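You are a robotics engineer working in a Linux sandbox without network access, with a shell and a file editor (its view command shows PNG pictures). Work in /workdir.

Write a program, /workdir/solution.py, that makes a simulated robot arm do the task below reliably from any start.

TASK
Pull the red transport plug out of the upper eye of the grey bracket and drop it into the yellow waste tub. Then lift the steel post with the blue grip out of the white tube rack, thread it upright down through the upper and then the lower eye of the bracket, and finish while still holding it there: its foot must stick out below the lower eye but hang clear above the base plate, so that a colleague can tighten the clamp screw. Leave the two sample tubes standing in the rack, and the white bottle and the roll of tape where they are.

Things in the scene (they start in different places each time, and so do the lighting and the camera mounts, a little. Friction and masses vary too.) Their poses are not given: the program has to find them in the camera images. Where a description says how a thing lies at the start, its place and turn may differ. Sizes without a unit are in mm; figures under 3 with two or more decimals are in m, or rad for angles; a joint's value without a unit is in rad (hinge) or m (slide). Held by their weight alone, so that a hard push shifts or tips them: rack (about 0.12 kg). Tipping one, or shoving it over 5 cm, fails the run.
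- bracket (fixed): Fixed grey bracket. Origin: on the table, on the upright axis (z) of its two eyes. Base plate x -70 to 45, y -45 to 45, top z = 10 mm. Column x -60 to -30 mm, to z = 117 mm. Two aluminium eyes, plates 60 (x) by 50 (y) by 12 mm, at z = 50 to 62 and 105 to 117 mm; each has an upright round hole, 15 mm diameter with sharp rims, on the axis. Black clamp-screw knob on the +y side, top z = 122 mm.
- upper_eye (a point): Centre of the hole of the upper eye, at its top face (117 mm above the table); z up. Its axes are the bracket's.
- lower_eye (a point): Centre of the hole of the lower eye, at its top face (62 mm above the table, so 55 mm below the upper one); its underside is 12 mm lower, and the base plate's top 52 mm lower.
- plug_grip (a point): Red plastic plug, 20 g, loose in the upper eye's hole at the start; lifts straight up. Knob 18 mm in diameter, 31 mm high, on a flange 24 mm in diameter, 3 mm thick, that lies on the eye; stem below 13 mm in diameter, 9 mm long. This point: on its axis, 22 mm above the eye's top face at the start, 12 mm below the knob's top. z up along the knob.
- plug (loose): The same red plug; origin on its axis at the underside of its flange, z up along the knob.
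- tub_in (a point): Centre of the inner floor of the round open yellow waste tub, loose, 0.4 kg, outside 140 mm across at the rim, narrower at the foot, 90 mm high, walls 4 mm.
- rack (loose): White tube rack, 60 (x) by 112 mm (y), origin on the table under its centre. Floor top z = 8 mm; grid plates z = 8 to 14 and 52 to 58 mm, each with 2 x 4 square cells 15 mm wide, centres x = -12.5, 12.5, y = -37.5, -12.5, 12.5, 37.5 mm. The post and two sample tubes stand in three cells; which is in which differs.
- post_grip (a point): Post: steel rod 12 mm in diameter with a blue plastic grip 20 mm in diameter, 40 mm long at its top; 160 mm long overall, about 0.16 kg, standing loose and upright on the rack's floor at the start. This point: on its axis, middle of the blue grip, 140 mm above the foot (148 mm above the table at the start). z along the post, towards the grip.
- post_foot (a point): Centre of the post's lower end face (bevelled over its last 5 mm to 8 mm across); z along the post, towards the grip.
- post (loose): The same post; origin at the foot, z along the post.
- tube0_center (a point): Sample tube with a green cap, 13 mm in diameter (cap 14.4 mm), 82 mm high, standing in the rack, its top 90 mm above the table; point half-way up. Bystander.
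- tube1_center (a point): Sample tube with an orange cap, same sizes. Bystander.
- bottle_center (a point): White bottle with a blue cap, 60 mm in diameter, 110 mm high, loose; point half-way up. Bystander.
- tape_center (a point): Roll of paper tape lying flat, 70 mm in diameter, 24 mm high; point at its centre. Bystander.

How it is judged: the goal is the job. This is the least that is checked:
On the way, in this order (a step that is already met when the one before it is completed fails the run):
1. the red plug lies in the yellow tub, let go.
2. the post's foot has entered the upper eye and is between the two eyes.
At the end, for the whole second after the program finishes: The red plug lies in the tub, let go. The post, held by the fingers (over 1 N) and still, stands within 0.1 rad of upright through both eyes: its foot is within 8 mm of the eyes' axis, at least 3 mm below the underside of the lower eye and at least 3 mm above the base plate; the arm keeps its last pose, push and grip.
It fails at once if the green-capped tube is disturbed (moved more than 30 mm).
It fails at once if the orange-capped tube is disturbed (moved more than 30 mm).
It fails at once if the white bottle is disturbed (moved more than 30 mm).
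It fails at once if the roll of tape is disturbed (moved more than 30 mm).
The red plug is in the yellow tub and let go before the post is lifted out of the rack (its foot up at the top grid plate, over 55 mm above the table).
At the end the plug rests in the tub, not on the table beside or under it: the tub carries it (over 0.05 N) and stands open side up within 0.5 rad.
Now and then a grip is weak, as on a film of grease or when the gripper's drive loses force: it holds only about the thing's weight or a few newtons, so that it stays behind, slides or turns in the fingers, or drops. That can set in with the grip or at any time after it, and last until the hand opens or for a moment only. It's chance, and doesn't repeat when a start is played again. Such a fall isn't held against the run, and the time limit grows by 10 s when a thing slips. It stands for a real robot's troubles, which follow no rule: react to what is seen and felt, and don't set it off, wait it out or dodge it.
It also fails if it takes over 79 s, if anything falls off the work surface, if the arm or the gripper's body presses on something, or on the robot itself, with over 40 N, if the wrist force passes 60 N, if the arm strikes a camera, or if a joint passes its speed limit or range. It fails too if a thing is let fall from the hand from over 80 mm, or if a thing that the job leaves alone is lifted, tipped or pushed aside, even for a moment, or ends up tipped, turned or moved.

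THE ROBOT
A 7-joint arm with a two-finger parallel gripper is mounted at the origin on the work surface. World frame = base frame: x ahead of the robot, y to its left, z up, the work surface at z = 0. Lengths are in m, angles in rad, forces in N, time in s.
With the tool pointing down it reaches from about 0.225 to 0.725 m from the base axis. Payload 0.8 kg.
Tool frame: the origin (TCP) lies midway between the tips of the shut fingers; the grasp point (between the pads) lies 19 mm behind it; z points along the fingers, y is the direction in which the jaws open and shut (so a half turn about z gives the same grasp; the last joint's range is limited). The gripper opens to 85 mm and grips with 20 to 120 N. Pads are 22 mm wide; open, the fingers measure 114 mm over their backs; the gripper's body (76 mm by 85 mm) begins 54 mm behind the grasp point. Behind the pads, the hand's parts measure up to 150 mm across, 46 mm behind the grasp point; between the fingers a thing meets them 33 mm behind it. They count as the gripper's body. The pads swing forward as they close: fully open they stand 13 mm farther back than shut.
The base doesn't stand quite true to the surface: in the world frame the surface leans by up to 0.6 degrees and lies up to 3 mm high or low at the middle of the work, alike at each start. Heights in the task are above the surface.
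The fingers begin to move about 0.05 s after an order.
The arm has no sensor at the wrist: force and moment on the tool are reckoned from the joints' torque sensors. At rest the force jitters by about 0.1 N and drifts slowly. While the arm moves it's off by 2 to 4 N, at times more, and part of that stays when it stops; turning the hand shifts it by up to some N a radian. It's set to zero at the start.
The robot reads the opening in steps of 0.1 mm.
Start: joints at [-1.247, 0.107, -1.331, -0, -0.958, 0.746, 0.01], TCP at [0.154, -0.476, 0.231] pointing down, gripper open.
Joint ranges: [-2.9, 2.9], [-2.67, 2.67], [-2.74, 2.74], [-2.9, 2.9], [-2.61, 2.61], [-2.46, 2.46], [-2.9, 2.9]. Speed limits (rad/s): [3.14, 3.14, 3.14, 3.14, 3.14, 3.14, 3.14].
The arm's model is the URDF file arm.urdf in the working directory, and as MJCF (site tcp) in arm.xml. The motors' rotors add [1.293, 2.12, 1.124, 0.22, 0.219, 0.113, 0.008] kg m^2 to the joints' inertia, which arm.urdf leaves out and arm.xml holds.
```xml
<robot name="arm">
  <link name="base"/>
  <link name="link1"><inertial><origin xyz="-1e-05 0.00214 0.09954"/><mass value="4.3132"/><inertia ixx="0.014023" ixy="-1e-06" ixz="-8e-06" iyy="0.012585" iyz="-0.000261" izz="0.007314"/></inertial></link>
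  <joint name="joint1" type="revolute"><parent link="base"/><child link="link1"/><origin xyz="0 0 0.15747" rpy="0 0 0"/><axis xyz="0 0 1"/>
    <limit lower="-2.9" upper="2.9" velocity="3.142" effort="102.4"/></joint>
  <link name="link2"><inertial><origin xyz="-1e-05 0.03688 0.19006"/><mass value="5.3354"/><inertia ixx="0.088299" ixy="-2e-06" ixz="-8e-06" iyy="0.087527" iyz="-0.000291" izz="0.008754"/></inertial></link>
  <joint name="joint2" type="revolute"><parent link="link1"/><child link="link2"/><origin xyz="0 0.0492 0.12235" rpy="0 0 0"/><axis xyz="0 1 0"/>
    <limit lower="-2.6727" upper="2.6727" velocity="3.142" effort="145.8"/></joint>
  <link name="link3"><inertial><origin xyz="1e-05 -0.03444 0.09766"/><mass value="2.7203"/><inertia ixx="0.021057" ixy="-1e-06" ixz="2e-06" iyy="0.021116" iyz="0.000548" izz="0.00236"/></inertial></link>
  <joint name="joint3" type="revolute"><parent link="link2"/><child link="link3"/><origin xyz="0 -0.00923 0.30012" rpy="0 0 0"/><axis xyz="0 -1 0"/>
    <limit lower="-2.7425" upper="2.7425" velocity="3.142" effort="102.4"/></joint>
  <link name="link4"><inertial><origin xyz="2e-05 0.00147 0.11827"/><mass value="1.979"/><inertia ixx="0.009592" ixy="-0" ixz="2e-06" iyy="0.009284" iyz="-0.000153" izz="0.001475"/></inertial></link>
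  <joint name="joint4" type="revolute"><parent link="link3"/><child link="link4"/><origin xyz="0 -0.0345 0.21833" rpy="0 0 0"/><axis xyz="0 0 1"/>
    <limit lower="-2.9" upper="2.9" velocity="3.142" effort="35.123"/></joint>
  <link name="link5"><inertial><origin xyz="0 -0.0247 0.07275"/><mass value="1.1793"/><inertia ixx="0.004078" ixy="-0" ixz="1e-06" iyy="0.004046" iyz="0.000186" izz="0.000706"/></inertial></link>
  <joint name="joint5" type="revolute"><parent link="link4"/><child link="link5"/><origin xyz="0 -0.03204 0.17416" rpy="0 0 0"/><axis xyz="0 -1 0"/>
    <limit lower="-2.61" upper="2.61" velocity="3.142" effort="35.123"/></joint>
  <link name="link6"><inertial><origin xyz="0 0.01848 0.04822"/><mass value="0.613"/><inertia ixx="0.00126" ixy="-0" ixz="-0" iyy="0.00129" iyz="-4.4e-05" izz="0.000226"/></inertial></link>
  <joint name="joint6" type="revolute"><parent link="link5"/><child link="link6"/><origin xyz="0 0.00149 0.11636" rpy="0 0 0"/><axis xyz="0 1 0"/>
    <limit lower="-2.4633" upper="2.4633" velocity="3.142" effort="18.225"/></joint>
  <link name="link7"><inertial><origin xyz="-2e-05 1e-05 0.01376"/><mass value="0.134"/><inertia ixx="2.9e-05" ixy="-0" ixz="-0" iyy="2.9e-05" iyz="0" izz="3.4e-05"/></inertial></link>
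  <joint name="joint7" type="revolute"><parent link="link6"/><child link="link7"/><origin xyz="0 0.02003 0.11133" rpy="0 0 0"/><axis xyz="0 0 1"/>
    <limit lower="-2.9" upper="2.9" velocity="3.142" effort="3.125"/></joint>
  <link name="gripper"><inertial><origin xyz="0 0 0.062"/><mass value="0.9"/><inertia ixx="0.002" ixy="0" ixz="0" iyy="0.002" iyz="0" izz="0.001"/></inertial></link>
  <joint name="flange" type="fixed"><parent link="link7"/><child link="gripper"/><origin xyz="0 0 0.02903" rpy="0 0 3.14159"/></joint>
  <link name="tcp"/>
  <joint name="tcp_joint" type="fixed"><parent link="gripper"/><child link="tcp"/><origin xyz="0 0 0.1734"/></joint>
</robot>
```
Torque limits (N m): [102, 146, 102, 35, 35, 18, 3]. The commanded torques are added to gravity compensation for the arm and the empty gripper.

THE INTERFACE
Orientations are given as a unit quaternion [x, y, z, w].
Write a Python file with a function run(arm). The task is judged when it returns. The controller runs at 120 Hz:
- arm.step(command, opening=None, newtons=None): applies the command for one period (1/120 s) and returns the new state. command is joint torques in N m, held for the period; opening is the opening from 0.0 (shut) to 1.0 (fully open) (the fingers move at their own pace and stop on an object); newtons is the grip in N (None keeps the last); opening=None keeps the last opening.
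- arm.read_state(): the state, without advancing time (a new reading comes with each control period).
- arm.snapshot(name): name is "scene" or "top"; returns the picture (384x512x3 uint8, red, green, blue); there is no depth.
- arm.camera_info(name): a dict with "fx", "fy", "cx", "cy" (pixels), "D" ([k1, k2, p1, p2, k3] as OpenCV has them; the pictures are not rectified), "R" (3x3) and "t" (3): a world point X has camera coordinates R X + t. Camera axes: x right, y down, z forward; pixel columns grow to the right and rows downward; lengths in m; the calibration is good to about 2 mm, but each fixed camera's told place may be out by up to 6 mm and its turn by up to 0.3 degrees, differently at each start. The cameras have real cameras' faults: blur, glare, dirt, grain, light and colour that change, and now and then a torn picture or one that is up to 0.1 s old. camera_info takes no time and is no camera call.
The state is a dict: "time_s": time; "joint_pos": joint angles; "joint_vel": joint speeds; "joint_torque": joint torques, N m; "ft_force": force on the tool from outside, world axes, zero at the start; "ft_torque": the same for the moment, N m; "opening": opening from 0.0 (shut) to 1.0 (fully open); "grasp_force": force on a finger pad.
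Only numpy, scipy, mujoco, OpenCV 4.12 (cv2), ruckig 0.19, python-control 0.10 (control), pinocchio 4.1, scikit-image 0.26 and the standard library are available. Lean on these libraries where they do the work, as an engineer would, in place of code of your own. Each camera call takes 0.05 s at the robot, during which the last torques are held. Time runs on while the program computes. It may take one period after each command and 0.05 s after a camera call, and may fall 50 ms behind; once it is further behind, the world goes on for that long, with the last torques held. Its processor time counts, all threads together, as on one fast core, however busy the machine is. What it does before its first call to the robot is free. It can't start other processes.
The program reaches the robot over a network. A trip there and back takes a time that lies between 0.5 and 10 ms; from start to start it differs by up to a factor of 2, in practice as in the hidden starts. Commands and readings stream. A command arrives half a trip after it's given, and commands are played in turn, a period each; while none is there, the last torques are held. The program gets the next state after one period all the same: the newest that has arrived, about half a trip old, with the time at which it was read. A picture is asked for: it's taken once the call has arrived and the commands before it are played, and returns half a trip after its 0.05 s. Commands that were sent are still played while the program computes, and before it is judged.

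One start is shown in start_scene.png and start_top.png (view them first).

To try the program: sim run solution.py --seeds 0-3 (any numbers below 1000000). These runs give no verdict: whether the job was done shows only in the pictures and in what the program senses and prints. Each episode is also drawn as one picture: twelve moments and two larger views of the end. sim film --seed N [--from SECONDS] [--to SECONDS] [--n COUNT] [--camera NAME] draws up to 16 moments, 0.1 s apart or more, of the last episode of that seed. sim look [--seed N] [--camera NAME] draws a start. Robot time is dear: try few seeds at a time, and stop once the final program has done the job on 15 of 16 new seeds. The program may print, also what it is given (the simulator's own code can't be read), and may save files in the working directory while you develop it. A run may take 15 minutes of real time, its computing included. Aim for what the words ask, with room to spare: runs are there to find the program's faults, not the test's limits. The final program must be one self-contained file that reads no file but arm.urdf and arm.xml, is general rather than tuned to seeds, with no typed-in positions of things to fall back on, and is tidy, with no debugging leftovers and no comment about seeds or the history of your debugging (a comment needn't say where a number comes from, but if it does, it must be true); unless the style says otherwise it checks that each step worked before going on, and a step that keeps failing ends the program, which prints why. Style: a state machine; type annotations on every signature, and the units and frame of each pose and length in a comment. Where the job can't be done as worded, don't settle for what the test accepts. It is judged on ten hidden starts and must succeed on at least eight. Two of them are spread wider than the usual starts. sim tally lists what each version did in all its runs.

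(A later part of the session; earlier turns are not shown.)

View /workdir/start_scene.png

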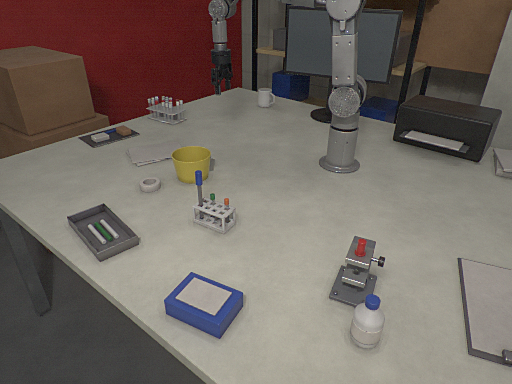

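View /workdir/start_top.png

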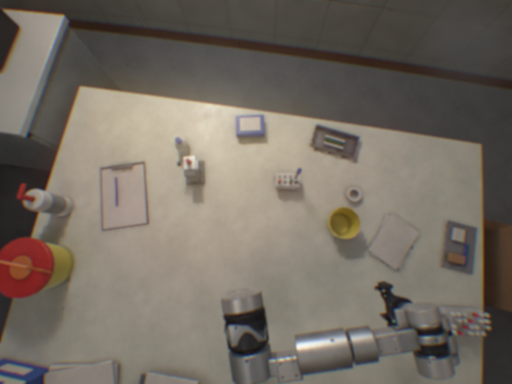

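```bash
cd /workdir; cp solution.py dev/v0.py; cat > solution.py <<'E'
"""Pull the plug from the bracket, bin it, and thread the post through both eyes.

The cameras give the rough layout. The plug, still in the eye, then serves as a probe that
finds the hole by touch, and that known point corrects both cameras. The held post is
measured in the scene camera, threaded under force watch, touched down on the base plate
and raised to hang. Whatever slips is looked for and picked up again.

Conventions: lengths in m, angles in rad, forces in N, times in s. "World" is the robot's
base frame, "tool" the frame at the TCP. Pixels are (column, row).
"""
from __future__ import annotations

from collections import Counter, deque
from dataclasses import dataclass, replace
from enum import Enum, auto
from itertools import product
from typing import Any, Callable

import cv2
import mujoco
import numpy as np
import ruckig
from scipy import ndimage
from scipy.spatial.transform import Rotation

Array = np.ndarray
DT = 1 / 120  # s, control period
UP = np.array([0.0, 0.0, 1.0])  # world

# Gripper.
STROKE = 0.085  # m
GRASP_POINT = np.array([0.0, 0.0, -0.019])  # m, tool
HAND_BOXES = (  # m, tool: half size in x, half size in y, z from, z to; half open
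    (0.011, 0.040, 0.0, -0.040), (0.020, 0.068, -0.045, -0.085), (0.042, 0.045, -0.073, -0.310))

# Heights above the work surface, m.
EYE_TOP = 0.117
LOWER_EYE_BOTTOM = 0.050
BASE_PLATE_TOP = 0.010
PLUG_TOP = 0.151
TUB_RIM = 0.090
RACK_FLOOR = 0.008

POST_GRIP = 0.140  # m from the post's foot to the middle of its blue grip
ROD_RADIUS = 0.006  # m
POST_WEIGHT = 1.6  # N


class TaskError(Exception):
    """The job cannot go on; the message says why."""


def unit(azimuth: float) -> Array:
    """Horizontal unit vector at an azimuth (rad), world."""
    return np.array([np.cos(azimuth), np.sin(azimuth), 0.0])


def azimuth_of(vector: Array) -> float:
    """Azimuth (rad) of a vector, world."""
    return float(np.arctan2(vector[1], vector[0]))


def at_height(point: Array, z: float) -> Array:
    """The point (m, world) moved vertically to height z (m, world)."""
    return np.array([point[0], point[1], z])


def flat_distance(a: Array, b: Array) -> float:
    """Horizontal distance (m) between two points (m, world)."""
    return float(np.linalg.norm((a - b)[:2]))


# ------------------------------------------------------------------------------ motion

@dataclass(frozen=True)
class Pose:
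    """Tool pose whose jaw direction (tool y) is horizontal."""

    pos: Array  # m, world: TCP
    yaw: float  # rad, world: azimuth of the jaw direction
    pitch: float = 0.0  # rad about the jaw direction; 0 points straight down

    @property
    def rot(self) -> Array:
        """Tool axes as columns, world."""
        jaw = unit(self.yaw)
        down = np.column_stack([unit(self.yaw + np.pi / 2), jaw, -UP])
        return Rotation.from_rotvec(self.pitch * jaw).as_matrix() @ down

    @property
    def polar(self) -> Array:
        """Radius (m), azimuth (rad) and height (m) about the base axis, then yaw and pitch (rad)."""
        return np.array([np.hypot(*self.pos[:2]), azimuth_of(self.pos), self.pos[2], self.yaw, self.pitch])

    def shifted(self, offset: Array) -> Pose:
        """The pose moved by offset (m, world)."""
        return replace(self, pos=self.pos + offset)

    def at_height(self, z: float) -> Pose:
        """The pose moved vertically to height z (m, world)."""
        return replace(self, pos=at_height(self.pos, z))

    def toward(self, goal: Pose, share: float) -> Pose:
        """The pose part of the way to goal, on an arc about the base axis."""
        radius, azimuth, z, yaw, pitch = self.polar + share * (goal.polar - self.polar)
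        return Pose(radius * unit(azimuth) + z * UP, yaw, pitch)

    def span(self, goal: Pose) -> float:
        """Length of the way to goal (m), with turns counted as arcs."""
        radius, azimuth, z, yaw, pitch = goal.polar - self.polar
        arc = azimuth * (self.polar[0] + radius / 2)
        return max(float(np.linalg.norm([radius, arc, z])), 1e-5,
                   0.24 * abs(yaw - azimuth) + 0.45 * abs(pitch))


class Model:
    """Kinematics and rigid-body dynamics of the arm."""

    def __init__(self) -> None:
        self.m = mujoco.MjModel.from_xml_path("arm.xml")
        self.m.opt.gravity[:] = 0.0  # the robot compensates gravity itself
        self.m.opt.disableflags |= mujoco.mjtDisableBit.mjDSBL_CONSTRAINT
        self.d = mujoco.MjData(self.m)
        self.limits = self.m.jnt_range[:, 1].copy()  # rad, symmetric about zero

    def tool(self, q: Array) -> tuple[Array, Array]:
        """TCP position (m) and tool axes, world."""
        self.d.qpos[:] = q
        mujoco.mj_kinematics(self.m, self.d)
        return self.d.site_xpos[0].copy(), self.d.site_xmat[0].reshape(3, 3).copy()

    def jacobian(self, q: Array) -> Array:
        """6 x 7 Jacobian of the TCP, world, linear rows first."""
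        self.tool(q)
        mujoco.mj_comPos(self.m, self.d)
        jac = np.zeros((6, 7))
        mujoco.mj_jacSite(self.m, self.d, jac[:3], jac[3:], 0)
        return jac

    def torque(self, q: Array, vel: Array, acc: Array) -> Array:
        """Inertial joint torques, N m."""
        self.d.qpos[:], self.d.qvel[:], self.d.qacc[:] = q, vel, acc
        mujoco.mj_inverse(self.m, self.d)
        return self.d.qfrc_inverse.copy()

    def solve(self, pose: Pose, q: Array, drift: Array) -> Array:
        """Joint angles (rad) near q for the pose; the spare joint freedom follows `drift` (rad)."""
        rot = pose.rot
        for nudge in (drift, np.zeros(7)):
            pos_now, rot_now = self.tool(q)
            error = np.r_[pose.pos - pos_now, Rotation.from_matrix(rot @ rot_now.T).as_rotvec()]
            jac = self.jacobian(q)
            q = q + nudge + jac.T @ np.linalg.solve(jac @ jac.T + 1e-5 * np.eye(6), error - jac @ nudge)
        return q


class Robot:
    """Tool moves on top of a joint servo with friction compensation."""

    KP = np.array([480.0, 760.0, 450.0, 100.0, 100.0, 55.0, 5.0])  # N m / rad
    KD = np.array([41.0, 68.0, 36.0, 6.8, 6.8, 3.5, 0.25])  # N m s / rad
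    FRICTION = np.array([1.3, 2.8, 2.5, 0.6, 0.55, 0.35, 0.06])  # N m
    INTEGRAL_RATE = 2.5  # 1/s
    JOINT_SPEED = 2.2  # rad/s
    FORCE_LIMIT = 30.0  # N

    def __init__(self, arm: Any, model: Model) -> None:
        self.arm, self.model = arm, model
        self.state = arm.read_state()
        self.q = np.array(self.state["joint_pos"])  # rad, joint reference
        self.posture = self.q.copy()  # rad, preferred joint angles
        self.vel = np.zeros(7)  # rad/s, joint reference
        self.integral = np.zeros(7)  # N m
        self.payload = 0.0  # N, weight in the hand
        self.thrust = np.zeros(3)  # N, world: extra force exerted at the TCP
        self.yielding = False  # True in contact: plain spring and damper, so the arm gives way
        self.forces: deque[Array] = deque([np.zeros(3)], maxlen=8)
        self.opening, self.newtons = 1.0, 20.0  # orders to the gripper
        pos, rot = model.tool(self.q)
        self.pose = Pose(pos, azimuth_of(rot[:, 1]))  # pose reference
        # Jaw azimuth (rad) relative to joint 1 when the last joint is in mid range.
        self.neutral_yaw = self.pose.yaw - self.q[0] + self.q[6]

    # -- sensing

    @property
    def force(self) -> Array:
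        """Smoothed outside force on the tool, N, world."""
        return np.mean(self.forces, axis=0)

    @property
    def gap(self) -> float:
        """Distance between the pads, m."""
        return STROKE * self.state["opening"]

    def tool(self) -> tuple[Array, Array]:
        """Measured TCP position (m) and tool axes, world."""
        return self.model.tool(self.state["joint_pos"])

    def empty(self) -> bool:
        """Have the fingers closed on nothing?"""
        return self.gap < 0.008

    def weak(self) -> bool:
        """Do the pads press much less than ordered?"""
        return self.state["grasp_force"] < 0.5 * self.newtons

    # -- planning

    def wrist_yaw(self, azimuth: float, point: Array) -> float:
        """The equivalent jaw azimuth (rad) that turns the last joint least at point (m, world)."""
        neutral = self.neutral_yaw + azimuth_of(point)
        return float(azimuth + np.pi * np.round((neutral - azimuth) / np.pi))

    def _solve(self, pose: Pose, q: Array, way: float) -> Array:
        """Joint angles for the pose, easing back to the posture in step with the way moved (m)."""
        return self.model.solve(pose, q, min(6.0 * way, 0.5) * (self.posture - q) * [0, 1, 1, 1, 1, 1, 0])

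    def _legs(self, goal: Pose, height: float) -> list[Pose]:
        """Waypoints that rise to the TCP height (m, world), cross over and come down to goal."""
        legs = [goal.at_height(max(height, goal.pos[2]))]
        if self.pose.pos[2] < height - 0.002:
            legs.insert(0, self.pose.at_height(height))
        return legs + [goal] if goal.pos[2] < height - 0.0005 else legs

    def strain(self, goal: Pose, height: float) -> float:
        """How far from its posture the arm is after travelling to goal (rad); inf if it can't."""
        pose, q = self.pose, self.q
        for leg in self._legs(goal, height):
            steps = int(pose.span(leg) / 0.04) + 1
            for share in np.arange(1, steps + 1) / steps:
                point = pose.toward(leg, share)
                q = self._solve(point, q, pose.span(leg) / steps)
                if (np.any(np.abs(q) > self.model.limits - 0.2) or q[2] > -0.15
                        or np.linalg.norm(self.model.tool(q)[0] - point.pos) > 0.003):
                    return np.inf
            pose = leg
        return float(np.linalg.norm((q - self.posture) * [0, 1, 1, 1, 1, 1, 0.5]))

    # -- servo

    def _send(self, torque: Array) -> None:
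        load = (self.payload * UP + self.thrust) @ self.model.jacobian(self.q)[:3]
        self.state = self.arm.step(torque + load, self.opening, self.newtons)
        self.forces.append(np.array(self.state["ft_force"]))

    def _servo(self, q: Array) -> None:
        vel = (q - self.q) / DT
        acc = np.clip((vel - self.vel) / DT, -12.0, 12.0)
        error = self.q - self.state["joint_pos"]
        self.q, self.vel = q, vel
        urge = vel  # rad/s, the way in which friction is to be overcome
        if not self.yielding:
            urge = vel + 8.0 * error
            self.integral = np.clip(self.integral + self.INTEGRAL_RATE * DT * self.KP * error,
                                    -self.FRICTION, self.FRICTION)
        self._send(self.model.torque(q, vel, acc) + self.KP * error + self.integral
                   + self.KD * (vel - self.state["joint_vel"])
                   + 0.85 * self.FRICTION * np.tanh(urge / 0.008))
        if np.linalg.norm(self.force) > self.FORCE_LIMIT:
            raise TaskError("the hand ran into something")

    def wait(self, seconds: float) -> None:
        for _ in range(round(seconds / DT)):
            self._servo(self.q)

    def rest(self) -> None:
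        """Leave the arm to its joint friction, which holds it while no commands are sent."""
        self._send(np.zeros(7))

    def halt(self) -> None:
        """Brake to a stop without pushing on anything."""
        self.thrust = np.zeros(3)
        for _ in range(60):
            self._send(-0.7 * self.KD * self.state["joint_vel"])

    # -- moves

    def level(self) -> None:
        """Take out the tool's slight tilt at the start."""
        start, goal = self.q, self._solve(self.pose, self.q, 0.0)
        for phase in np.linspace(0.0, np.pi, 40):
            self._servo(start + (goal - start) * (1 - np.cos(phase)) / 2)

    def move(self, goal: Pose, speed: float = 0.45, acc: float = 1.2,
             stop: Callable[[], bool] | None = None) -> bool:
        """Go to goal (speed in m/s, acc in m/s^2). True if `stop` braked the move short."""
        start, length = self.pose, self.pose.span(goal)
        planner, now, after = ruckig.Ruckig(1, DT), ruckig.InputParameter(1), ruckig.OutputParameter(1)
        now.current_position, now.target_position = [0.0], [length]
        now.max_velocity, now.max_acceleration, now.max_jerk = [speed], [acc], [4 * acc]
        stopped, moving = False, True
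        while moving:
            moving = planner.update(now, after) == ruckig.Result.Working
            after.pass_to_input(now)
            self.pose = start.toward(goal, min(after.new_position[0] / length, 1.0))
            q = self._solve(self.pose, self.q, after.new_velocity[0] * DT)
            if np.any(np.abs(q) > self.model.limits - 0.05):
                raise TaskError("the move needs a joint beyond its range")
            steps = int(np.abs(q - self.q).max() / (self.JOINT_SPEED * DT)) + 1
            for between in np.linspace(self.q, q, steps + 1)[1:]:
                self._servo(between)
            if not stopped and stop is not None and stop():
                stopped = True
                now.control_interface = ruckig.ControlInterface.Velocity
                now.max_acceleration, now.max_jerk = [2.0], [60.0]
        return stopped

    def travel(self, goal: Pose, height: float, speed: float = 0.45, acc: float = 1.2,
               stop: Callable[[], bool] | None = None) -> bool:
        """Go to goal, crossing over at the TCP height (m, world). True if `stop` ended it."""
        return any(self.move(leg, speed, acc, stop) for leg in self._legs(goal, height))

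    def descend(self, z: float, force: float, speed: float) -> bool:
        """Lower the TCP to height z (m, world). True if an upward force (N) stopped it."""
        zero = self.force[2]
        return self.move(self.pose.at_height(z), speed, 0.5, lambda: self.force[2] - zero > force)

    def lean(self, force: Array, seconds: float) -> None:
        """Change the extra force at the TCP (N, world) smoothly over the given time."""
        for self.thrust in np.linspace(self.thrust, force, round(seconds / DT)):
            self._servo(self.q)

    def set_gap(self, gap: float, wait: bool = False) -> None:
        """Order the pads to a gap (m), letting go of whatever they hold."""
        self.opening, self.newtons, self.payload = gap / STROKE, 20.0, 0.0
        if wait:
            self.wait(0.1 + abs(gap - self.gap) / 0.13)

    def grip(self, newtons: float) -> float:
        """Close slowly, giving way sideways to a thing that is off centre. Returns the gap (m)."""
        self.wait(0.15)
        self.yielding, self.newtons = True, newtons
        zero, jaw, gap = self.force, unit(self.pose.yaw), self.gap
        squeezed = 0.0  # s
        while squeezed < 0.35:
            gap = max(0.0, gap - 0.05 * DT)
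            self.opening = gap / STROKE
            side = (self.force - zero) @ jaw  # N
            give = np.clip(0.008 * (side - np.clip(side, -1.5, 1.5)), -0.03, 0.03)  # m/s
            self.pose = self.pose.shifted(give * DT * jaw)
            self._servo(self._solve(self.pose, self.q, 0.0))
            squeezed += DT * (gap < self.gap - 0.004 or gap == 0.0)
        self.opening, self.yielding = 0.0, False
        return self.gap


# ------------------------------------------------------------------------------ vision

@dataclass(frozen=True)
class Shape:
    """A coloured solid of revolution, described about a reference point on its axis."""

    colour: str
    parts: tuple[tuple[float, float, float, float], ...]  # m: (z0, radius0, z1, radius1)
    height: float  # m: reference point above the work surface, as the thing usually rests


PLUG = Shape("red", ((-0.014, 0.009, 0.017, 0.009), (-0.017, 0.012, -0.014, 0.012)), PLUG_TOP - 0.017)
LOOSE_PLUG = Shape("red", ((-0.019, 0.0095, 0.019, 0.0095),), 0.011)
GRIP = Shape("blue", ((-0.020, 0.010, 0.020, 0.010),), RACK_FLOOR + POST_GRIP)
TUB = Shape("yellow", ((-0.045, 0.056, 0.045, 0.070),), TUB_RIM / 2)
BOTTLE_CAP = Shape("blue", ((-0.007, 0.015, 0.007, 0.015),), 0.103)


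@dataclass(frozen=True)
class Match:
    """A shape's silhouette found in a picture."""

    pixel: Array  # of the shape's reference point
    contrast: float  # colour strength over the surroundings; the table's brightness is 1
    fit: float  # correlation with the silhouette, up to 1


@dataclass(frozen=True)
class Sighting:
    """A shape found in both cameras."""

    point: Array  # m, world: the shape's reference point
    pixels: tuple[Array, Array]  # in the scene and the top camera


def tint(image: Array, colour: str) -> Array:
    """How strongly each pixel shows the colour."""
    r, g, b = cv2.split(image)
    if colour == "red":
        return np.maximum(r - g - np.maximum(g - b, 0), 0)
    return np.maximum(b - np.maximum(r, g) if colour == "blue" else np.minimum(r, g) - b, 0)


def band_pass(image: Array, sigma: float) -> Array:
    """Response to bright spots and lines of about the size sigma (pixels)."""
    return cv2.GaussianBlur(image, (0, 0), sigma) - cv2.GaussianBlur(image, (0, 0), 3 * sigma)


def peak(values: Array) -> Array:
    """Sub-pixel place (column, row) of the highest value inside the array's border."""
    inner = values[1:-1, 1:-1]
    row, col = np.add(np.unravel_index(inner.argmax(), inner.shape), 1)
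    lines = np.array([values[row, col - 1:col + 2], values[row - 1:row + 2, col]], float)
    bend = np.minimum(lines @ [1, -2, 1], -1e-9)
    return np.array([col, row]) + np.clip(lines @ [1, 0, -1] / (2 * bend), -1, 1)


class Camera:
    """A fixed camera: its geometry, its latest picture and the one of the untouched scene."""

    def __init__(self, arm: Any, name: str, blur: float) -> None:
        self.arm, self.name, self.blur = arm, name, blur  # blur: pixels
        info = arm.camera_info(name)
        self.matrix = np.array([[info["fx"], 0, info["cx"]], [0, info["fy"], info["cy"]], [0, 0, 1.0]])
        self.distortion = np.array(info["D"], float)
        self.rot = np.array(info["R"], float)  # world to camera
        self.centre = -self.rot.T @ np.array(info["t"], float)  # m, world
        self.image = self.first_image = np.zeros((384, 512, 3), np.float32)

    def project(self, points: Array) -> Array:
        """Pixels of points (m, world; any leading shape)."""
        local = (np.reshape(points, (-1, 3)) - self.centre) @ self.rot.T
        pixels, _ = cv2.projectPoints(local, np.zeros(3), np.zeros(3), self.matrix, self.distortion)
        return pixels.reshape(*np.shape(points)[:-1], 2)

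    def sample(self, image: Array, points: Array) -> Array:
        """The image's values at a two-dimensional grid of points (m, world)."""
        return cv2.remap(image, self.project(points).astype(np.float32), None, cv2.INTER_CUBIC)

    def ray(self, pixel: Array) -> Array:
        """Unit line of sight through a pixel, world."""
        flat = cv2.undistortPoints(np.array([[pixel]], float), self.matrix, self.distortion)
        ray = self.rot.T @ np.append(flat, 1.0)
        return ray / np.linalg.norm(ray)

    def on_level(self, pixel: Array, z: float) -> Array:
        """The point (m, world) where the pixel's line of sight meets height z (m, world)."""
        ray = self.ray(pixel)
        return self.centre + ray * (z - self.centre[2]) / ray[2]

    def anchor(self, pixel: Array, point: Array) -> None:
        """Correct the calibration so that a known point (m, world) appears at its pixel.

        The error may lie in the camera's place or in its turn, so each takes half.
        """
        ray, sight = self.ray(pixel), point - self.centre
        self.centre = self.centre + (sight - ray * (ray @ sight)) / 2
        turn, _ = Rotation.align_vectors([ray], [point - self.centre])
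        self.rot = self.rot @ turn.as_matrix()

    def capture(self) -> None:
        """Take a picture, scaled so that the table is white whatever the light."""
        a, b, c = (self.arm.snapshot(self.name) for _ in range(3))
        median = np.maximum(np.minimum(a, b), np.minimum(np.maximum(a, b), c))  # drops a torn one
        small = cv2.resize(median, None, fx=0.25, fy=0.25, interpolation=cv2.INTER_AREA)
        table = cv2.GaussianBlur(cv2.medianBlur(small, 31).astype(np.float32), (0, 0), 2)
        self.image = median / np.maximum(cv2.resize(table, median.shape[1::-1]), 20.0)

    def new_tint(self, colour: str, home: Array) -> Array:
        """The colour where there was none at the start, or where its own thing stood (home: m, world)."""
        before = cv2.dilate(tint(self.first_image, colour), np.ones((3, 3)))
        col, row = np.int32(self.project(home))
        cv2.circle(before, (int(col), int(row)), 11, 0.0, -1)
        return np.maximum(tint(self.image, colour) - before, 0)

    def match(self, colour: Array, shape: Shape, point: Array, axis: Array = UP, reach: int = 5) -> Match:
        """Find the shape in a tint image, within `reach` pixels of a point (m, world)."""
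        angles = np.linspace(0, 2 * np.pi, 20, endpoint=False)
        ring = np.column_stack([np.cos(angles), np.sin(angles)]) @ np.linalg.svd(axis[None])[2][1:]
        outlines = self.project(point + np.array([np.vstack([z0 * axis + r0 * ring, z1 * axis + r1 * ring])
                                                  for z0, r0, z1, r1 in shape.parts]))
        corner = np.floor(outlines.min(axis=(0, 1))) - 4
        width, height = (int(n) for n in np.ceil(outlines.max(axis=(0, 1))) + 5 - corner)
        fine = np.zeros((8 * height, 8 * width), np.uint8)
        for outline in outlines:
            cv2.fillConvexPoly(fine, cv2.convexHull(np.int32(8 * (outline - corner) + 4)), 255)
        template = cv2.resize(fine, (width, height), interpolation=cv2.INTER_AREA) / np.float32(255)
        template = cv2.GaussianBlur(template, (0, 0), self.blur)
        window = cv2.getRectSubPix(colour, (width + 2 * reach, height + 2 * reach),
                                   tuple(corner + [(width - 1) / 2, (height - 1) / 2]))
        covariance = cv2.matchTemplate(window, template, cv2.TM_CCOEFF) / template.size
        place = peak(covariance)
        col, row = np.int32(np.round(place))
        spread = window[row:row + height, col:col + width].std()
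        return Match(self.project(point) + place - reach, float(covariance[row, col] / template.var()),
                     float(covariance[row, col] / (template.std() * spread + 1e-6)))

    def spots(self, colour: Array, shape: Shape, z: float) -> list[Array]:
        """Points (m, world) at height z (m, world) of the strongest blobs in the arm's reach."""
        sigma = max(1.5, 0.55 * shape.parts[0][1] * self.matrix[0, 0])  # pixels, at about 1 m range
        shrink = 4 if sigma > 6 else 1
        small = cv2.resize(colour, None, fx=1 / shrink, fy=1 / shrink, interpolation=cv2.INTER_AREA)
        blobs = band_pass(small, sigma / shrink)
        rows, cols = np.nonzero((blobs == cv2.dilate(blobs, np.ones((7, 7)))) & (blobs > 0.015))
        points = [self.on_level(shrink * (np.array([cols[i], rows[i]]) + 0.5) - 0.5, z)
                  for i in np.argsort(-blobs[rows, cols])[:150]]
        return [p for p in points if 0.2 < np.hypot(p[0], p[1]) < 0.85 and p[0] > 0.1
                and (self.rot @ (p - self.centre))[2] > 0][:12]


Cameras = tuple[Camera, Camera]  # scene, top


def triangulate(cameras: Cameras, pixels: tuple[Array, Array], z: float | None = None) -> tuple[Array, float]:
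    """The point (m, world) nearest both lines of sight and height z (m, world), and its miss (m)."""
    rows = [np.eye(3) - np.outer(ray, ray) for ray in map(Camera.ray, cameras, pixels)]
    targets = [row @ camera.centre for row, camera in zip(rows, cameras)]
    if z is not None:
        rows.append(1.5 * UP[None])
        targets.append(1.5 * np.array([z]))
    a, b = np.vstack(rows), np.concatenate(targets)
    point = np.linalg.lstsq(a, b, rcond=None)[0]
    return point, float(np.linalg.norm(a @ point - b))


def locate(cameras: Cameras, shape: Shape, surface: float, tolerance: float = 0.025) -> Sighting | None:
    """Find the shape standing at its usual height over the surface (m, world), to a tolerance (m)."""
    z = surface + shape.height
    matches = []
    for camera in cameras:
        colour = tint(camera.image, shape.colour)
        found = [camera.match(colour, shape, point, reach=12 if shape is TUB else 5)
                 for point in camera.spots(colour, shape, z)]
        matches.append([m for m in found if m.fit > 0.45 and m.contrast > 0.04])
    best, best_score = None, 0.0
    for a, b in product(*matches):
        point, miss = triangulate(cameras, (a.pixel, b.pixel), z)
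        score = np.sqrt(a.contrast * b.contrast) * (a.fit * b.fit) ** 2 * np.exp(-(miss / 0.016) ** 2)
        if miss < tolerance and score > best_score:
            best, best_score = Sighting(point, (a.pixel, b.pixel)), score
    return best


def find_stray(cameras: Cameras, shape: Shape, home: Array, surface: float) -> Array | None:
    """Find a small thing (m, world) that has left its home (m, world) and may rest on anything.

    The top camera gives its line of sight, the scene camera its place on that line. What the
    scene camera cannot see is taken to lie on the surface (height in m, world).
    """
    scene, top = cameras
    above, oblique = top.new_tint(shape.colour, home), band_pass(scene.new_tint(shape.colour, home), 2.5)
    ball = replace(shape, parts=((-0.012, 0.012, 0.012, 0.012),))
    best, best_score = None, 0.0
    for spot in top.spots(above, ball, surface):
        seen = top.match(above, ball, spot)
        if seen.fit < 0.6 or seen.contrast < 0.07:
            continue
        line = np.linspace(top.on_level(seen.pixel, surface), top.on_level(seen.pixel, surface + 0.21), 70)
        strength = scene.sample(oblique, line[None])[0]
        point, score = top.on_level(seen.pixel, surface + 0.011), seen.contrast * seen.fit
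        if strength.max() > 0.02:
            near = scene.project(line[strength.argmax()])
            pixel = near + peak(cv2.getRectSubPix(oblique, (11, 11), tuple(near))) - 5
            point, score = triangulate(cameras, (pixel, seen.pixel))[0], score + 4 * strength.max()
        if score > best_score:
            best, best_score = point, score
    return best


def plug_azimuth(cameras: Cameras, point: Array) -> float:
    """Azimuth (rad, world) of the axis of the plug that lies at a point (m, world)."""
    colours = [tint(camera.image, LOOSE_PLUG.colour) for camera in cameras]
    return float(max(np.arange(12) * np.pi / 12,
                     key=lambda angle: sum(camera.match(colour, LOOSE_PLUG, point, unit(angle)).fit
                                           for camera, colour in zip(cameras, colours))))


def rod_direction(cameras: Cameras, grip: Array, surface: float) -> Array | None:
    """Unit vector (world) from the fallen post's grip (m, world) to its foot."""
    azimuth, dip = np.meshgrid(np.radians(np.arange(0, 360, 2)), np.radians(np.arange(-40, 80, 4) + 2))
    directions = np.stack([np.cos(dip) * np.cos(azimuth), np.cos(dip) * np.sin(azimuth), -np.sin(dip)], -1)
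    directions = directions.reshape(-1, 3)
    directions = directions[grip[2] + POST_GRIP * directions[:, 2] > surface - 0.008]
    points = grip + np.linspace(0.03, POST_GRIP - 0.005, 12)[:, None] * directions[:, None]
    score = np.zeros(len(directions))
    for camera in cameras:
        change = np.abs(camera.image - camera.first_image).mean(axis=2)
        score += np.tanh(camera.sample(band_pass(change, 1.2), points) / 0.05).mean(axis=1)
    print("rod", score.max(), directions[score.argmax()])
    return directions[score.argmax()] if score.max() > 0.4 else None


@dataclass(frozen=True)
class Hold:
    """How the post sits between the pads."""

    grip: Array  # m, tool: middle of the blue grip
    tilt: float  # rad about tool y; 0 when the foot points along the fingers

    @property
    def axis(self) -> Array:
        """Unit vector from foot to grip, tool."""
        return np.array([-np.sin(self.tilt), 0.0, -np.cos(self.tilt)])

    @property
    def across(self) -> Array:
        """Unit vector across the post in the pads' plane, tool."""
        return np.array([np.cos(self.tilt), 0.0, -np.sin(self.tilt)])

    @property
    def foot(self) -> Array:
        """The post's foot, m, tool."""
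        return self.grip - POST_GRIP * self.axis

    def pose(self, foot: Array, yaw: float) -> Pose:
        """Tool pose of the given yaw (rad) that holds the post upright, its foot at a point (m, world)."""
        pose = Pose(foot, yaw, -self.tilt)
        return pose.shifted(-pose.rot @ self.foot)


def fit_rod(camera: Camera, hold: Hold, views: list[tuple[Array, Array, Array]]) -> Hold | None:
    """Correct the hold's sideways offset and tilt from two pictures of the rod in different places.

    Each view is (picture, TCP position in m, tool axes), world. The background cancels
    in the pictures' difference, which leaves the rod.
    """
    step = 0.0005  # m
    across = np.arange(-0.075, 0.075, step)  # m from the assumed axis
    along = np.arange(-0.125, -0.040, 0.004)  # m from the middle of the grip
    grid = hold.grip + along[:, None, None] * hold.axis + across[:, None] * hold.across  # m, tool
    change = np.abs(cv2.GaussianBlur(views[0][0] - views[1][0], (0, 0), 0.5)).mean(axis=2)
    slopes = np.arange(-0.45, 0.45, 0.005)
    offsets = np.arange(-0.016, 0.016, step)  # m across, at the middle of the grip
    cols = (offsets[None, :, None] + slopes[:, None, None] * along - across[0]) / step
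    rows = np.broadcast_to(np.arange(len(along)), cols.shape)
    width = round(2 * ROD_RADIUS / step) + 1
    scores = []
    for _, pos, rot in views:
        strip = np.tanh(camera.sample(change, pos + grid @ rot.T) / 0.25)
        band = 2 * (ndimage.uniform_filter1d(strip, width) - ndimage.uniform_filter1d(strip, 2 * width - 1))
        scores.append(ndimage.map_coordinates(band, [rows, cols], order=1).mean(axis=2))
    i, j = np.unravel_index((scores[0] + scores[1]).argmax(), scores[0].shape)
    print("fit", scores[0][i, j], scores[1][i, j], offsets[j], slopes[i])
    if min(scores[0][i, j], scores[1][i, j]) < 0.15:
        return None
    return Hold(hold.grip + offsets[j] * hold.across, hold.tilt - float(np.arctan(slopes[i])))


# ------------------------------------------------------------------------------- the job

@dataclass(frozen=True)
class Obstacle:
    """An upright cylinder round a thing that the hand must keep clear of."""

    centre: Array  # m, world
    radius: float  # m
    top: float  # m, world


def clearance(pose: Pose, obstacles: list[Obstacle]) -> float:
    """Least distance (m) between the hand and the obstacles; negative where they overlap."""
    local = np.array([point for x, y, z0, z1 in HAND_BOXES
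                      for point in product((-x, x), (-y, 0.0, y), np.linspace(z0, z1, 5))])  # m, tool
    points = pose.pos + local @ pose.rot.T
    return min(float(np.maximum(np.linalg.norm((points - o.centre)[:, :2], axis=1) - o.radius,
                                points[:, 2] - o.top).min()) for o in obstacles)


class State(Enum):
    SURVEY = auto()
    TOUCH_PLUG = auto()
    GAUGE_HOLE = auto()
    PULL_PLUG = auto()
    BIN_PLUG = auto()
    FIND_PLUG = auto()
    PICK_UP_PLUG = auto()
    FIND_POST = auto()
    TAKE_POST = auto()
    PICK_UP_POST = auto()
    INSPECT_POST = auto()
    THREAD_POST = auto()
    REGRIP_POST = auto()
    HANG_POST = auto()
    DONE = auto()


class Job:
    """The state machine. Each state's method does one step, checks it and names the next state."""

    MAX_VISITS = 5  # per state
    TRAVEL_HEIGHT = 0.215  # m above the surface: TCP, clear of the standing post
    CARRY_HEIGHT = 0.165  # m above the surface: the post's foot, clear of the bracket even if it slides
    HANG = 0.020  # m from the base plate up to the post's foot: midway to the lower eye
    OPEN_GAP = 0.050  # m
    PLUG_FORCE, POST_FORCE = 40.0, 80.0  # N
    LOOKOUT = (0.36, 1.1, 0.25)  # TCP radius (m), azimuth to either side (rad) and height (m), world

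    def __init__(self, arm: Any, model: Model) -> None:
        self.robot = Robot(arm, model)
        self.scene = Camera(arm, "scene", 0.8)
        self.cameras = (self.scene, Camera(arm, "top", 1.4))
        self.visits: Counter[State] = Counter()
        self.sightings: dict[Shape, Sighting] = {}  # of the untouched scene
        self.surface = 0.0  # m, world: height of the work surface
        self.eye = np.zeros(3)  # m, world: centre of the upper eye's top face
        self.gauged = 0  # directions in which the hole's centre has been felt
        self.released = False  # whether the plug was let go inside the tub
        self.target = np.zeros(3)  # m, world: where the plug or the blue grip was last seen
        self.hold = Hold(GRASP_POINT, 0.0)

    def run(self) -> None:
        state = State.SURVEY
        while state is not State.DONE:
            self.visits[state] += 1
            if self.visits[state] > self.MAX_VISITS:
                raise TaskError(f"{state.name} was tried {self.MAX_VISITS} times without getting further")
            print(f"{self.robot.state['time_s']:5.1f} s  {state.name}")
            state = getattr(self, state.name.lower())()

    # -- helpers

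    @property
    def safe_height(self) -> float:
        """TCP height for travel, m, world."""
        return self.surface + self.TRAVEL_HEIGHT

    def home(self, shape: Shape) -> Array:
        """Where the shape stood at the start (m, world), by the best calibration so far."""
        return triangulate(self.cameras, self.sightings[shape].pixels, self.surface + shape.height)[0]

    def obstacles(self, post_in_rack: bool) -> list[Obstacle]:
        """Bracket, tub, rack (which lies round the post's cell), bottle and standing post."""
        things = [(self.eye, 0.068, 0.122), (self.home(TUB), 0.070, TUB_RIM), (self.home(GRIP), 0.070, 0.090)]
        if BOTTLE_CAP in self.sightings:
            things.append((self.home(BOTTLE_CAP), 0.030, 0.110))
        if post_in_rack:
            things.append((self.home(GRIP), 0.015, 0.168))
        return [Obstacle(centre, radius, self.surface + top) for centre, radius, top in things]

    def clearest(self, poses: list[Pose], post_in_rack: bool, what: str) -> Pose:
        """The first reachable pose with room to spare, or else the one with the most room."""
        obstacles = self.obstacles(post_in_rack)
        for pose in sorted(poses, key=lambda p: -min(clearance(p, obstacles), 0.015)):
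            if clearance(pose, obstacles) > -0.030 and self.robot.strain(pose, self.safe_height) < np.inf:
                return pose
        raise TaskError(f"the {what} lies where the hand cannot get at it")

    def look(self, *cameras: Camera) -> None:
        self.robot.wait(0.25)
        self.robot.rest()
        for camera in cameras:
            camera.capture()

    def step_back(self, other_side: bool = False) -> None:
        """Swing the arm out of both cameras' way, or over to the other side for another view."""
        robot = self.robot
        radius, azimuth, height = self.LOOKOUT
        if other_side:
            side = -np.sign(robot.pose.pos[1])
        elif abs(robot.pose.polar[1]) > azimuth - 0.01:
            return
        else:
            side = np.copysign(1.0, robot.pose.pos[1] + self.home(GRIP)[1])
        point = radius * unit(side * azimuth) + height * UP
        robot.travel(Pose(point, robot.wrist_yaw(robot.pose.yaw, point)), self.safe_height)

    def sight_yaw(self, point: Array, turn: float = 0.0) -> float:
        """Jaw azimuth (rad) along the scene camera's line of sight to a point (m, world), plus a turn."""
        return self.robot.wrist_yaw(azimuth_of(self.scene.centre - point) + turn, point)

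    def foot(self) -> Array:
        """Where the held post's foot should be, m, world."""
        pos, rot = self.robot.tool()
        return pos + rot @ self.hold.foot

    def grip_plug(self, yaw: float) -> bool:
        """Close afresh on the knob of the plug in the eye, jaws at the azimuth yaw (rad)."""
        robot = self.robot
        near = flat_distance(robot.pose.pos, self.eye) < 0.02
        robot.set_gap(self.OPEN_GAP, wait=near)
        pose = Pose(self.eye + 0.008 * UP, yaw)
        if near:
            robot.move(pose.at_height(robot.pose.pos[2]))
        else:
            robot.travel(pose.at_height(self.surface + PLUG_TOP + 0.015), self.safe_height)
        return not robot.descend(pose.pos[2], 10.0, 0.08) and 0.014 < robot.grip(self.PLUG_FORCE) < 0.023

    def grip_post(self, grip: Array) -> bool:
        """Close from above on the upright post, the middle of whose grip is at a point (m, world)."""
        robot = self.robot
        self.hold = Hold(GRASP_POINT, 0.0)
        pose = self.hold.pose(grip - POST_GRIP * UP, self.sight_yaw(grip))
        robot.set_gap(self.OPEN_GAP, wait=flat_distance(robot.pose.pos, grip) < 0.05)
        if flat_distance(robot.pose.pos, grip) > 0.015 or abs(robot.pose.pitch) > 0.2:
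            robot.travel(pose.shifted(0.055 * UP), self.safe_height)
        else:
            robot.move(pose.at_height(max(robot.pose.pos[2], pose.pos[2])))
        return not robot.descend(pose.pos[2], 10.0, 0.10) and 0.016 < robot.grip(self.POST_FORCE) < 0.025

    def reach_down(self, pose: Pose, gap: float, on_table: bool) -> None:
        """Bring the fingers, open by gap (m), down to the pose; on the table, as low as they can close."""
        robot = self.robot
        robot.set_gap(gap)
        robot.travel(pose.at_height(max(self.surface + 0.13, pose.pos[2] + 0.04)), self.safe_height)
        robot.wait(0.15)
        touched = robot.descend(pose.pos[2] + 0.012, 7.0, 0.08)
        if not touched:
            touched = robot.descend(pose.pos[2] - (0.020 if on_table else 0.0), 6.0, 0.025)
        if touched:  # the pads swing forward as they close
            robot.move(robot.pose.at_height(robot.tool()[0][2] + 0.002 + 0.012 * (gap / STROKE) ** 2))

    # -- states: the plug

    def survey(self) -> State:
        """Find the plug, the tub, the post and the bottle."""
        self.look(*self.cameras)
        for camera in self.cameras:
            camera.first_image = camera.image
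        found = {shape: locate(self.cameras, shape, self.surface) for shape in (PLUG, TUB, GRIP, BOTTLE_CAP)}
        self.sightings = {shape: sighting for shape, sighting in found.items() if sighting is not None}
        for name, shape in (("plug", PLUG), ("tub", TUB), ("post", GRIP)):
            if shape not in self.sightings:
                print(f"the {name} is not to be seen")
                return State.SURVEY
        self.eye = at_height(self.home(PLUG), EYE_TOP)
        print([s.point for s in self.sightings.values()])
        return State.TOUCH_PLUG

    def touch_plug(self) -> State:
        """Feel the plug's top with shut fingers, which gives the true height of the work."""
        robot = self.robot
        robot.set_gap(0.0)
        robot.level()
        robot.travel(Pose(at_height(self.eye, PLUG_TOP + 0.012), self.sight_yaw(self.eye)), self.safe_height)
        robot.wait(0.2)
        touched = robot.descend(PLUG_TOP - 0.014, 5.0, 0.02)
        height = robot.tool()[0][2]
        robot.move(robot.pose.at_height(height + 0.008))
        if not touched or abs(height - PLUG_TOP) > 0.009:
            print("the plug's top was not felt where it was seen")
            self.step_back()
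            return State.SURVEY
        self.surface = height - PLUG_TOP
        self.eye = at_height(self.home(PLUG), self.surface + EYE_TOP)
        print("surface", self.surface)
        return State.GAUGE_HOLE

    def gauge_hole(self) -> State:
        """Find the hole's centre along the jaws by pressing the plug against both walls.

        The pads centre the plug only along the jaws, so this is done in two crossed grips.
        """
        robot = self.robot
        yaw = self.sight_yaw(self.eye, self.gauged * np.pi / 2)
        if not self.grip_plug(yaw):
            return State.FIND_PLUG
        stem = np.array([0.0, 0.0, 0.012])  # m, tool
        jaw, walls = unit(yaw), []  # walls: m along the jaws from the assumed centre
        robot.yielding = True
        for side in (1.0, -1.0):
            if not robot.weak():
                robot.lean(6.0 * side * jaw, 0.3)
                robot.wait(0.2)
            if not robot.weak():
                pos, rot = robot.tool()
                walls.append((pos + rot @ stem - self.eye) @ jaw)
        robot.lean(np.zeros(3), 0.15)
        robot.yielding = False
        print("walls", np.array(walls))
        if len(walls) < 2 or not 0.001 < walls[0] - walls[1] < 0.0045:
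            print("the grip gave way, or the plug's play in the hole is not as it should be")
            return State.GAUGE_HOLE
        self.eye = self.eye + np.mean(walls) * jaw
        self.gauged += 1
        robot.move(replace(robot.pose, pos=at_height(self.eye, robot.pose.pos[2])))
        if self.gauged < 2:
            return State.GAUGE_HOLE
        for camera, pixel in zip(self.cameras, self.sightings[PLUG].pixels):
            camera.anchor(pixel, at_height(self.eye, self.surface + PLUG.height))
        return State.PULL_PLUG

    def pull_plug(self) -> State:
        """Lift the plug straight out of the eye."""
        robot = self.robot
        if robot.weak():
            return State.PULL_PLUG if self.grip_plug(self.sight_yaw(self.eye, np.pi / 2)) else State.FIND_PLUG
        robot.move(robot.pose.at_height(self.safe_height), 0.2, 0.5)
        return State.FIND_PLUG if robot.empty() else State.BIN_PLUG

    def bin_plug(self) -> State:
        """Lower the plug into the tub and let go a little above its floor."""
        robot = self.robot
        point = at_height(self.home(TUB), self.surface + 0.055)
        others = [o for o in self.obstacles(True) if flat_distance(o.centre, point) > 0.001]
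        pose = max((Pose(point, robot.wrist_yaw(robot.pose.yaw + turn, point)) for turn in (0.0, 0.8, -0.8, 1.6)),
                   key=lambda p: min(clearance(p, others), 0.03))
        if not robot.travel(pose, self.safe_height, 0.4, 1.0, robot.empty):
            self.released = flat_distance(robot.tool()[0], point) < 0.02
            robot.set_gap(robot.gap + 0.018, wait=True)
            robot.wait(0.2)
            robot.move(robot.pose.at_height(self.safe_height))
        return State.FIND_PLUG

    def find_plug(self) -> State:
        """See where the plug is: in the tub, still in the eye, or dropped."""
        self.robot.set_gap(self.OPEN_GAP, wait=self.robot.pose.pos[2] < self.safe_height - 0.01)
        self.step_back()
        self.look(*self.cameras)
        seated = locate(self.cameras, PLUG, self.surface)
        if seated is not None and flat_distance(seated.point, self.eye) < 0.008:
            self.released = False
            return State.GAUGE_HOLE if self.gauged < 2 else State.PULL_PLUG
        point = find_stray(self.cameras, LOOSE_PLUG, self.home(PLUG), self.surface)
        print("plug", point, self.home(TUB))
        if point is None:
            if self.released:
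                print("the plug was let go inside the tub, whose wall hides it")
                return State.FIND_POST
            print("the plug is not to be seen")
            self.step_back(other_side=True)
            return State.FIND_PLUG
        if flat_distance(point, self.home(TUB)) < 0.057:
            return State.FIND_POST
        self.target, self.released = point, False
        return State.PICK_UP_PLUG

    def pick_up_plug(self) -> State:
        """Pick up the dropped plug from above, across its axis if there is room."""
        robot = self.robot
        across = plug_azimuth(self.cameras, self.target) + np.pi / 2
        point = self.target - 0.009 * UP
        poses = [Pose(point, robot.wrist_yaw(across + turn, point)) for turn in (0.0, 0.4, -0.4, np.pi / 2)]
        pose = self.clearest(poses, True, "plug")
        self.reach_down(pose, 0.056 if pose is poses[-1] else 0.046, self.target[2] < self.surface + 0.028)
        if not 0.010 < robot.grip(self.PLUG_FORCE) < 0.046:
            return State.FIND_PLUG
        robot.move(robot.pose.at_height(self.safe_height), 0.25, 0.6)
        return State.FIND_PLUG if robot.empty() else State.BIN_PLUG

    # -- states: the post

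    def find_post(self) -> State:
        """See where the post is: in the rack, in the bracket, or fallen."""
        self.robot.set_gap(self.OPEN_GAP, wait=self.robot.pose.pos[2] < self.safe_height - 0.01)
        self.step_back()
        self.look(*self.cameras)
        upright = locate(self.cameras, GRIP, self.surface, 0.012)
        point = upright.point if upright else find_stray(self.cameras, GRIP, self.home(GRIP), self.surface)
        print("post", point, upright is not None)
        if point is None:
            print("the post is not to be seen")
            self.step_back(other_side=True)
            return State.FIND_POST
        self.target = point
        if abs(point[2] - self.surface - GRIP.height) > 0.010:
            return State.PICK_UP_POST
        return State.REGRIP_POST if flat_distance(point, self.eye) < 0.012 else State.TAKE_POST

    def take_post(self) -> State:
        """Grip the post in the rack and lift it clear; set it back if the grip gives way."""
        robot = self.robot
        grip, jaw = at_height(self.target, self.surface + GRIP.height), unit(self.sight_yaw(self.target))
        lean = grip - self.home(GRIP)
        if 0.003 < abs(lean @ jaw) and np.linalg.norm(lean) < 0.015:
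            grip = grip - (lean @ jaw) * jaw  # the pads right a leaning post over its own cell
        if not self.grip_post(grip):
            return State.FIND_POST
        low = robot.pose
        robot.payload = POST_WEIGHT
        if robot.weak() or robot.move(low.shifted((self.CARRY_HEIGHT - RACK_FLOOR) * UP), 0.15, 0.4, robot.weak):
            print("the grip gave way")
            robot.wait(0.05)
            if not robot.empty():
                robot.descend(low.pos[2], 6.0, 0.08)
            return State.FIND_POST
        return State.INSPECT_POST

    def pick_up_post(self) -> State:
        """Pick up the fallen post by its grip, the fingers slanting towards its foot."""
        robot = self.robot
        direction = rod_direction(self.cameras, self.target, self.surface)
        if direction is None:
            print("the post's rod is not to be seen")
            self.step_back(other_side=True)
            return State.FIND_POST
        on_table = self.target[2] < self.surface + 0.018
        grip = at_height(self.target, self.surface + 0.010) if on_table else self.target
        slope = np.arccos(-direction[2])  # rad, of the post from the vertical
        first = robot.wrist_yaw(azimuth_of(direction) - np.pi / 2, grip)
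        poses = []
        for tilt, yaw in product((0.95, 1.2, 1.4), (first, first - np.pi, first + np.pi)):
            pose = Pose(grip, yaw, np.sign(direction @ unit(yaw + np.pi / 2)) * max(slope - tilt, 0.0))
            poses.append(pose if on_table else pose.shifted(-0.7 * pose.rot @ GRASP_POINT))
        self.reach_down(self.clearest(poses, False, "post"), 0.044, on_table)
        if not 0.016 < robot.grip(self.POST_FORCE) < 0.025 or robot.weak():
            return State.FIND_POST
        pos, rot = robot.tool()
        foot = rot.T @ direction  # tool
        self.hold = Hold(rot.T @ (grip - pos) * [1, 0, 1], float(np.arctan2(foot[0], foot[2])))
        print(self.hold, robot.pose)
        robot.payload = POST_WEIGHT
        top = robot.pose.at_height(self.surface + self.CARRY_HEIGHT + POST_GRIP)
        return State.FIND_POST if robot.move(top, 0.2, 0.4, robot.empty) else State.INSPECT_POST

    def inspect_post(self) -> State:
        """Show the rod to the scene camera above the bracket, to learn how it sits in the hand.

        With the jaws along the line of sight, the pads fix the one direction the camera can't see.
        """
        robot = self.robot
        foot = at_height(self.eye, self.surface + self.CARRY_HEIGHT)
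        yaw = self.sight_yaw(self.eye)
        height = self.hold.pose(foot, yaw).pos[2]
        if abs(self.hold.tilt) > 0.2:  # a slanting hand must lean to the side the arm can reach
            robot.rest()
            strain, yaw = min((robot.strain(self.hold.pose(foot, y), height), y)
                              for y in (yaw - np.pi, yaw, yaw + np.pi))
            if strain == np.inf:
                raise TaskError("the arm cannot hold the post upright over the bracket with this grip")
        aside = 0.035 * unit(yaw + np.pi / 2)
        views = []
        for point in (foot + np.copysign(1.0, aside @ (self.foot() - foot)) * aside, foot):
            if robot.travel(self.hold.pose(point, yaw), height, 0.35, 0.8, robot.empty):
                return State.FIND_POST
            self.look(self.scene)
            views.append((self.scene.image, *robot.tool()))
        hold = fit_rod(self.scene, self.hold, views)
        if hold is None:
            print("the rod is not to be seen below the hand")
            self.hold = replace(self.hold, tilt=0.0)  # a post that turns in the fingers swings towards plumb
            return State.INSPECT_POST
        turned, self.hold = abs(hold.tilt - self.hold.tilt), hold
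        return State.INSPECT_POST if turned > 0.15 else State.THREAD_POST

    def thread_post(self) -> State:
        """Lower the post through both eyes until its foot touches the base plate.

        If the foot has missed the hole before, a ring round the aim is tried as well.
        """
        robot = self.robot
        ring = [0.004 * unit(k * np.pi / 3) for k in range(6)] if self.visits[State.THREAD_POST] > 1 else []
        height = self.surface + self.CARRY_HEIGHT  # m, world: the foot
        for offset in [np.zeros(3)] + ring:
            pose = self.hold.pose(at_height(self.eye + offset, height), robot.pose.yaw)
            robot.travel(pose, pose.pos[2], 0.15, 0.6)
            robot.wait(0.15)
            depth = self.press_post()
            print("depth", depth, self.foot() - self.eye)
            if robot.empty():
                return State.FIND_POST
            if depth < LOWER_EYE_BOTTOM:
                return State.HANG_POST
            print("the foot is blocked")
            if depth < EYE_TOP - 0.015:
                break
            height = self.surface + depth + 0.010
        return State.INSPECT_POST

    def press_post(self) -> float:
        """Lower the post until it is stopped. Returns its foot's supposed height above the surface (m)."""
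        robot = self.robot
        robot.yielding = True
        lowest = robot.pose.pos[2] - (self.foot()[2] - self.surface) + BASE_PLATE_TOP - 0.013
        robot.descend(lowest, 8.0, 0.045)
        robot.yielding = False
        return float(self.foot()[2] - self.surface)

    def hang_post(self) -> State:
        """Raise the post off the base plate, provided that the touch showed a sound grip."""
        robot = self.robot
        slid = self.foot()[2] - self.surface - BASE_PLATE_TOP  # m, down through the fingers
        if robot.weak() or not -0.0065 < slid < 0.018:
            print("the post has slid in the fingers")
            return State.REGRIP_POST
        goal = robot.pose.at_height(robot.tool()[0][2] + self.HANG)
        if robot.move(goal, 0.06, 0.3, robot.weak) or robot.move(goal, stop=robot.weak):
            return State.REGRIP_POST
        robot.wait(0.3)
        print(self.foot() - self.eye, slid)
        if robot.weak() or flat_distance(self.foot(), self.eye) > 0.006:
            return State.REGRIP_POST
        return State.DONE

    def regrip_post(self) -> State:
        """Stand the threaded post on the base plate and take a fresh grip from above."""
        robot = self.robot
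        if flat_distance(robot.pose.pos, self.eye) < 0.05 and not robot.empty():
            self.press_post()
            robot.move(robot.pose.at_height(robot.tool()[0][2] + 0.002))
        if not self.grip_post(at_height(self.eye, self.surface + BASE_PLATE_TOP + POST_GRIP)):
            return State.FIND_POST
        robot.payload = POST_WEIGHT
        self.press_post()
        return State.HANG_POST


def run(arm: Any) -> None:
    """Do the job, or print why it could not be done."""
    cv2.setNumThreads(1)
    job = Job(arm, Model())
    try:
        job.run()
        print("done: the post hangs through both eyes")
    except TaskError as error:
        job.robot.halt()
        print(f"stopped: {error}")
E
cat > dev/t3.py <<'E'
import sys,pickle,glob,time;sys.path[:0]=['.','dev']
from solution import *
np.set_printoptions(precision=4,suppress=True,linewidth=200);cv2.setNumThreads(1)
class A:
    def __init__(s,D):s.D=D;s.i=0
    def camera_info(s,n):return s.D['info'][n]
    def snapshot(s,n):p=s.D['P'][s.i];s.i+=1;assert p[0]==n;return p[2]
for f in (sys.argv[1:] or sorted(glob.glob('dev/logs/*.pkl'))):
    D=pickle.load(open(f,'rb'));a=A(D);cams=(Camera(a,'scene',.8),Camera(a,'top',1.4))
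    for c,k in zip(cams,D['cal']):c.capture();c.first_image=c.image;c.centre,c.rot=k
    S={s:locate(cams,s,D['surface']) for s in(PLUG,TUB,GRIP,BOTTLE_CAP)};print(f,[s and s.point for s in S.values()])
    for c in cams:c.capture()
    t=time.time();print('  plug',find_stray(cams,LOOSE_PLUG,S[PLUG].point,D['surface']),locate(cams,PLUG,D['surface']),'post',find_stray(cams,GRIP,S[GRIP].point,D['surface']),time.time()-t)
    for ce,ro,g,ti,v in D['rod']:t=time.time();fit_rod(cams[0],Hold(g,ti),v);print(time.time()-t)
E
python dev/t3.py; python dev/t1.py
```

```text
dev/logs/0770.pkl [array([ 0.5295, -0.1389,  0.1319]), array([0.6175, 0.0774, 0.0427]), array([0.4858, 0.2293, 0.1452]), array([0.6675, 0.3659, 0.0996])]
  plug [ 0.5274 -0.138   0.1343] Sighting(point=array([ 0.529 , -0.1382,  0.1316]), pixels=(array([214.2725, 177.9863]), array([291.1695, 187.483 ]))) post [0.4824 0.2273 0.1547] 0.1363663673400879
fit 0.7857964 0.8131912 0.0020000000000000157 3.885780586188048e-16
0.0471501350402832
dev/logs/2436.pkl [array([0.4708, 0.0979, 0.1308]), array([0.5999, 0.2362, 0.042 ]), array([ 0.4823, -0.3709,  0.1449]), array([0.6008, 0.3734, 0.099 ])]
  plug [0.597 0.234 0.035] None post [ 0.4811 -0.3711  0.1519] 0.17294096946716309
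fit 0.78753734 0.785803 -0.000999999999999987 3.885780586188048e-16
0.0531156063079834
dev/logs/4732.pkl [array([ 0.555 , -0.1126,  0.1316]), array([0.5743, 0.1718, 0.0426]), array([0.4223, 0.114 , 0.1454]), array([0.6131, 0.4345, 0.0994])]
  plug [0.5699 0.1699 0.0366] None post [0.42   0.1126 0.1575] 0.23925375938415527
fit 0.7389113 0.710413 0.0015000000000000152 3.885780586188048e-16
0.07169103622436523
dev/logs/6634.pkl [array([0.5711, 0.3399, 0.129 ]), array([0.5144, 0.0015, 0.04  ]), array([ 0.5456, -0.2589,  0.1427]), array([0.6234, 0.4396, 0.0973])]
  plug [ 0.5093 -0.001   0.0389] None post [ 0.5453 -0.2584  0.1488] 0.15695977210998535
fit 0.7794006 0.76855236 -0.000999999999999987 3.885780586188048e-16
0.04142570495605469
dev/logs/8717.pkl [array([0.5837, 0.1264, 0.1301]), array([0.4386, 0.0051, 0.0423]), array([ 0.6143, -0.2126,  0.1448]), array([0.6416, 0.3472, 0.0986])]
  plug [0.4406 0.0042 0.0071] None post [ 0.6126 -0.2114  0.1614] 0.1571979522705078
fit 0.5425014 0.5598867 -0.000999999999999987 3.885780586188048e-16
0.04367995262145996
[ 0.36  0.39 -0.88 -0.   -0.86  1.02 -0.14] [0.83 0.91 0.92 0.08 0.26 0.79 1.88]
[ 0.36  0.39 -0.88 -0.   -0.86  1.02 -0.14] [0.84 0.91 0.92 0.08 0.43 0.92 1.88]
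[ 0.36  0.39 -0.88  0.   -0.86  1.02 -0.14] [0.83 0.91 0.94 0.09 0.27 0.81 1.88]
[ 0.36  0.39 -0.88 -0.   -0.86  1.02 -0.14] [0.84 0.91 0.94 0.09 0.45 0.95 1.88]
[ 0.36  0.39 -0.88  0.   -0.86  1.02 -0.14] [0.84 0.9  0.91 0.06 0.41 0.89 1.88]
[ 0.36  0.39 -0.88  0.   -0.86  1.02 -0.14] [0.84 0.91 0.93 0.08 0.54 1.11 1.88]
```

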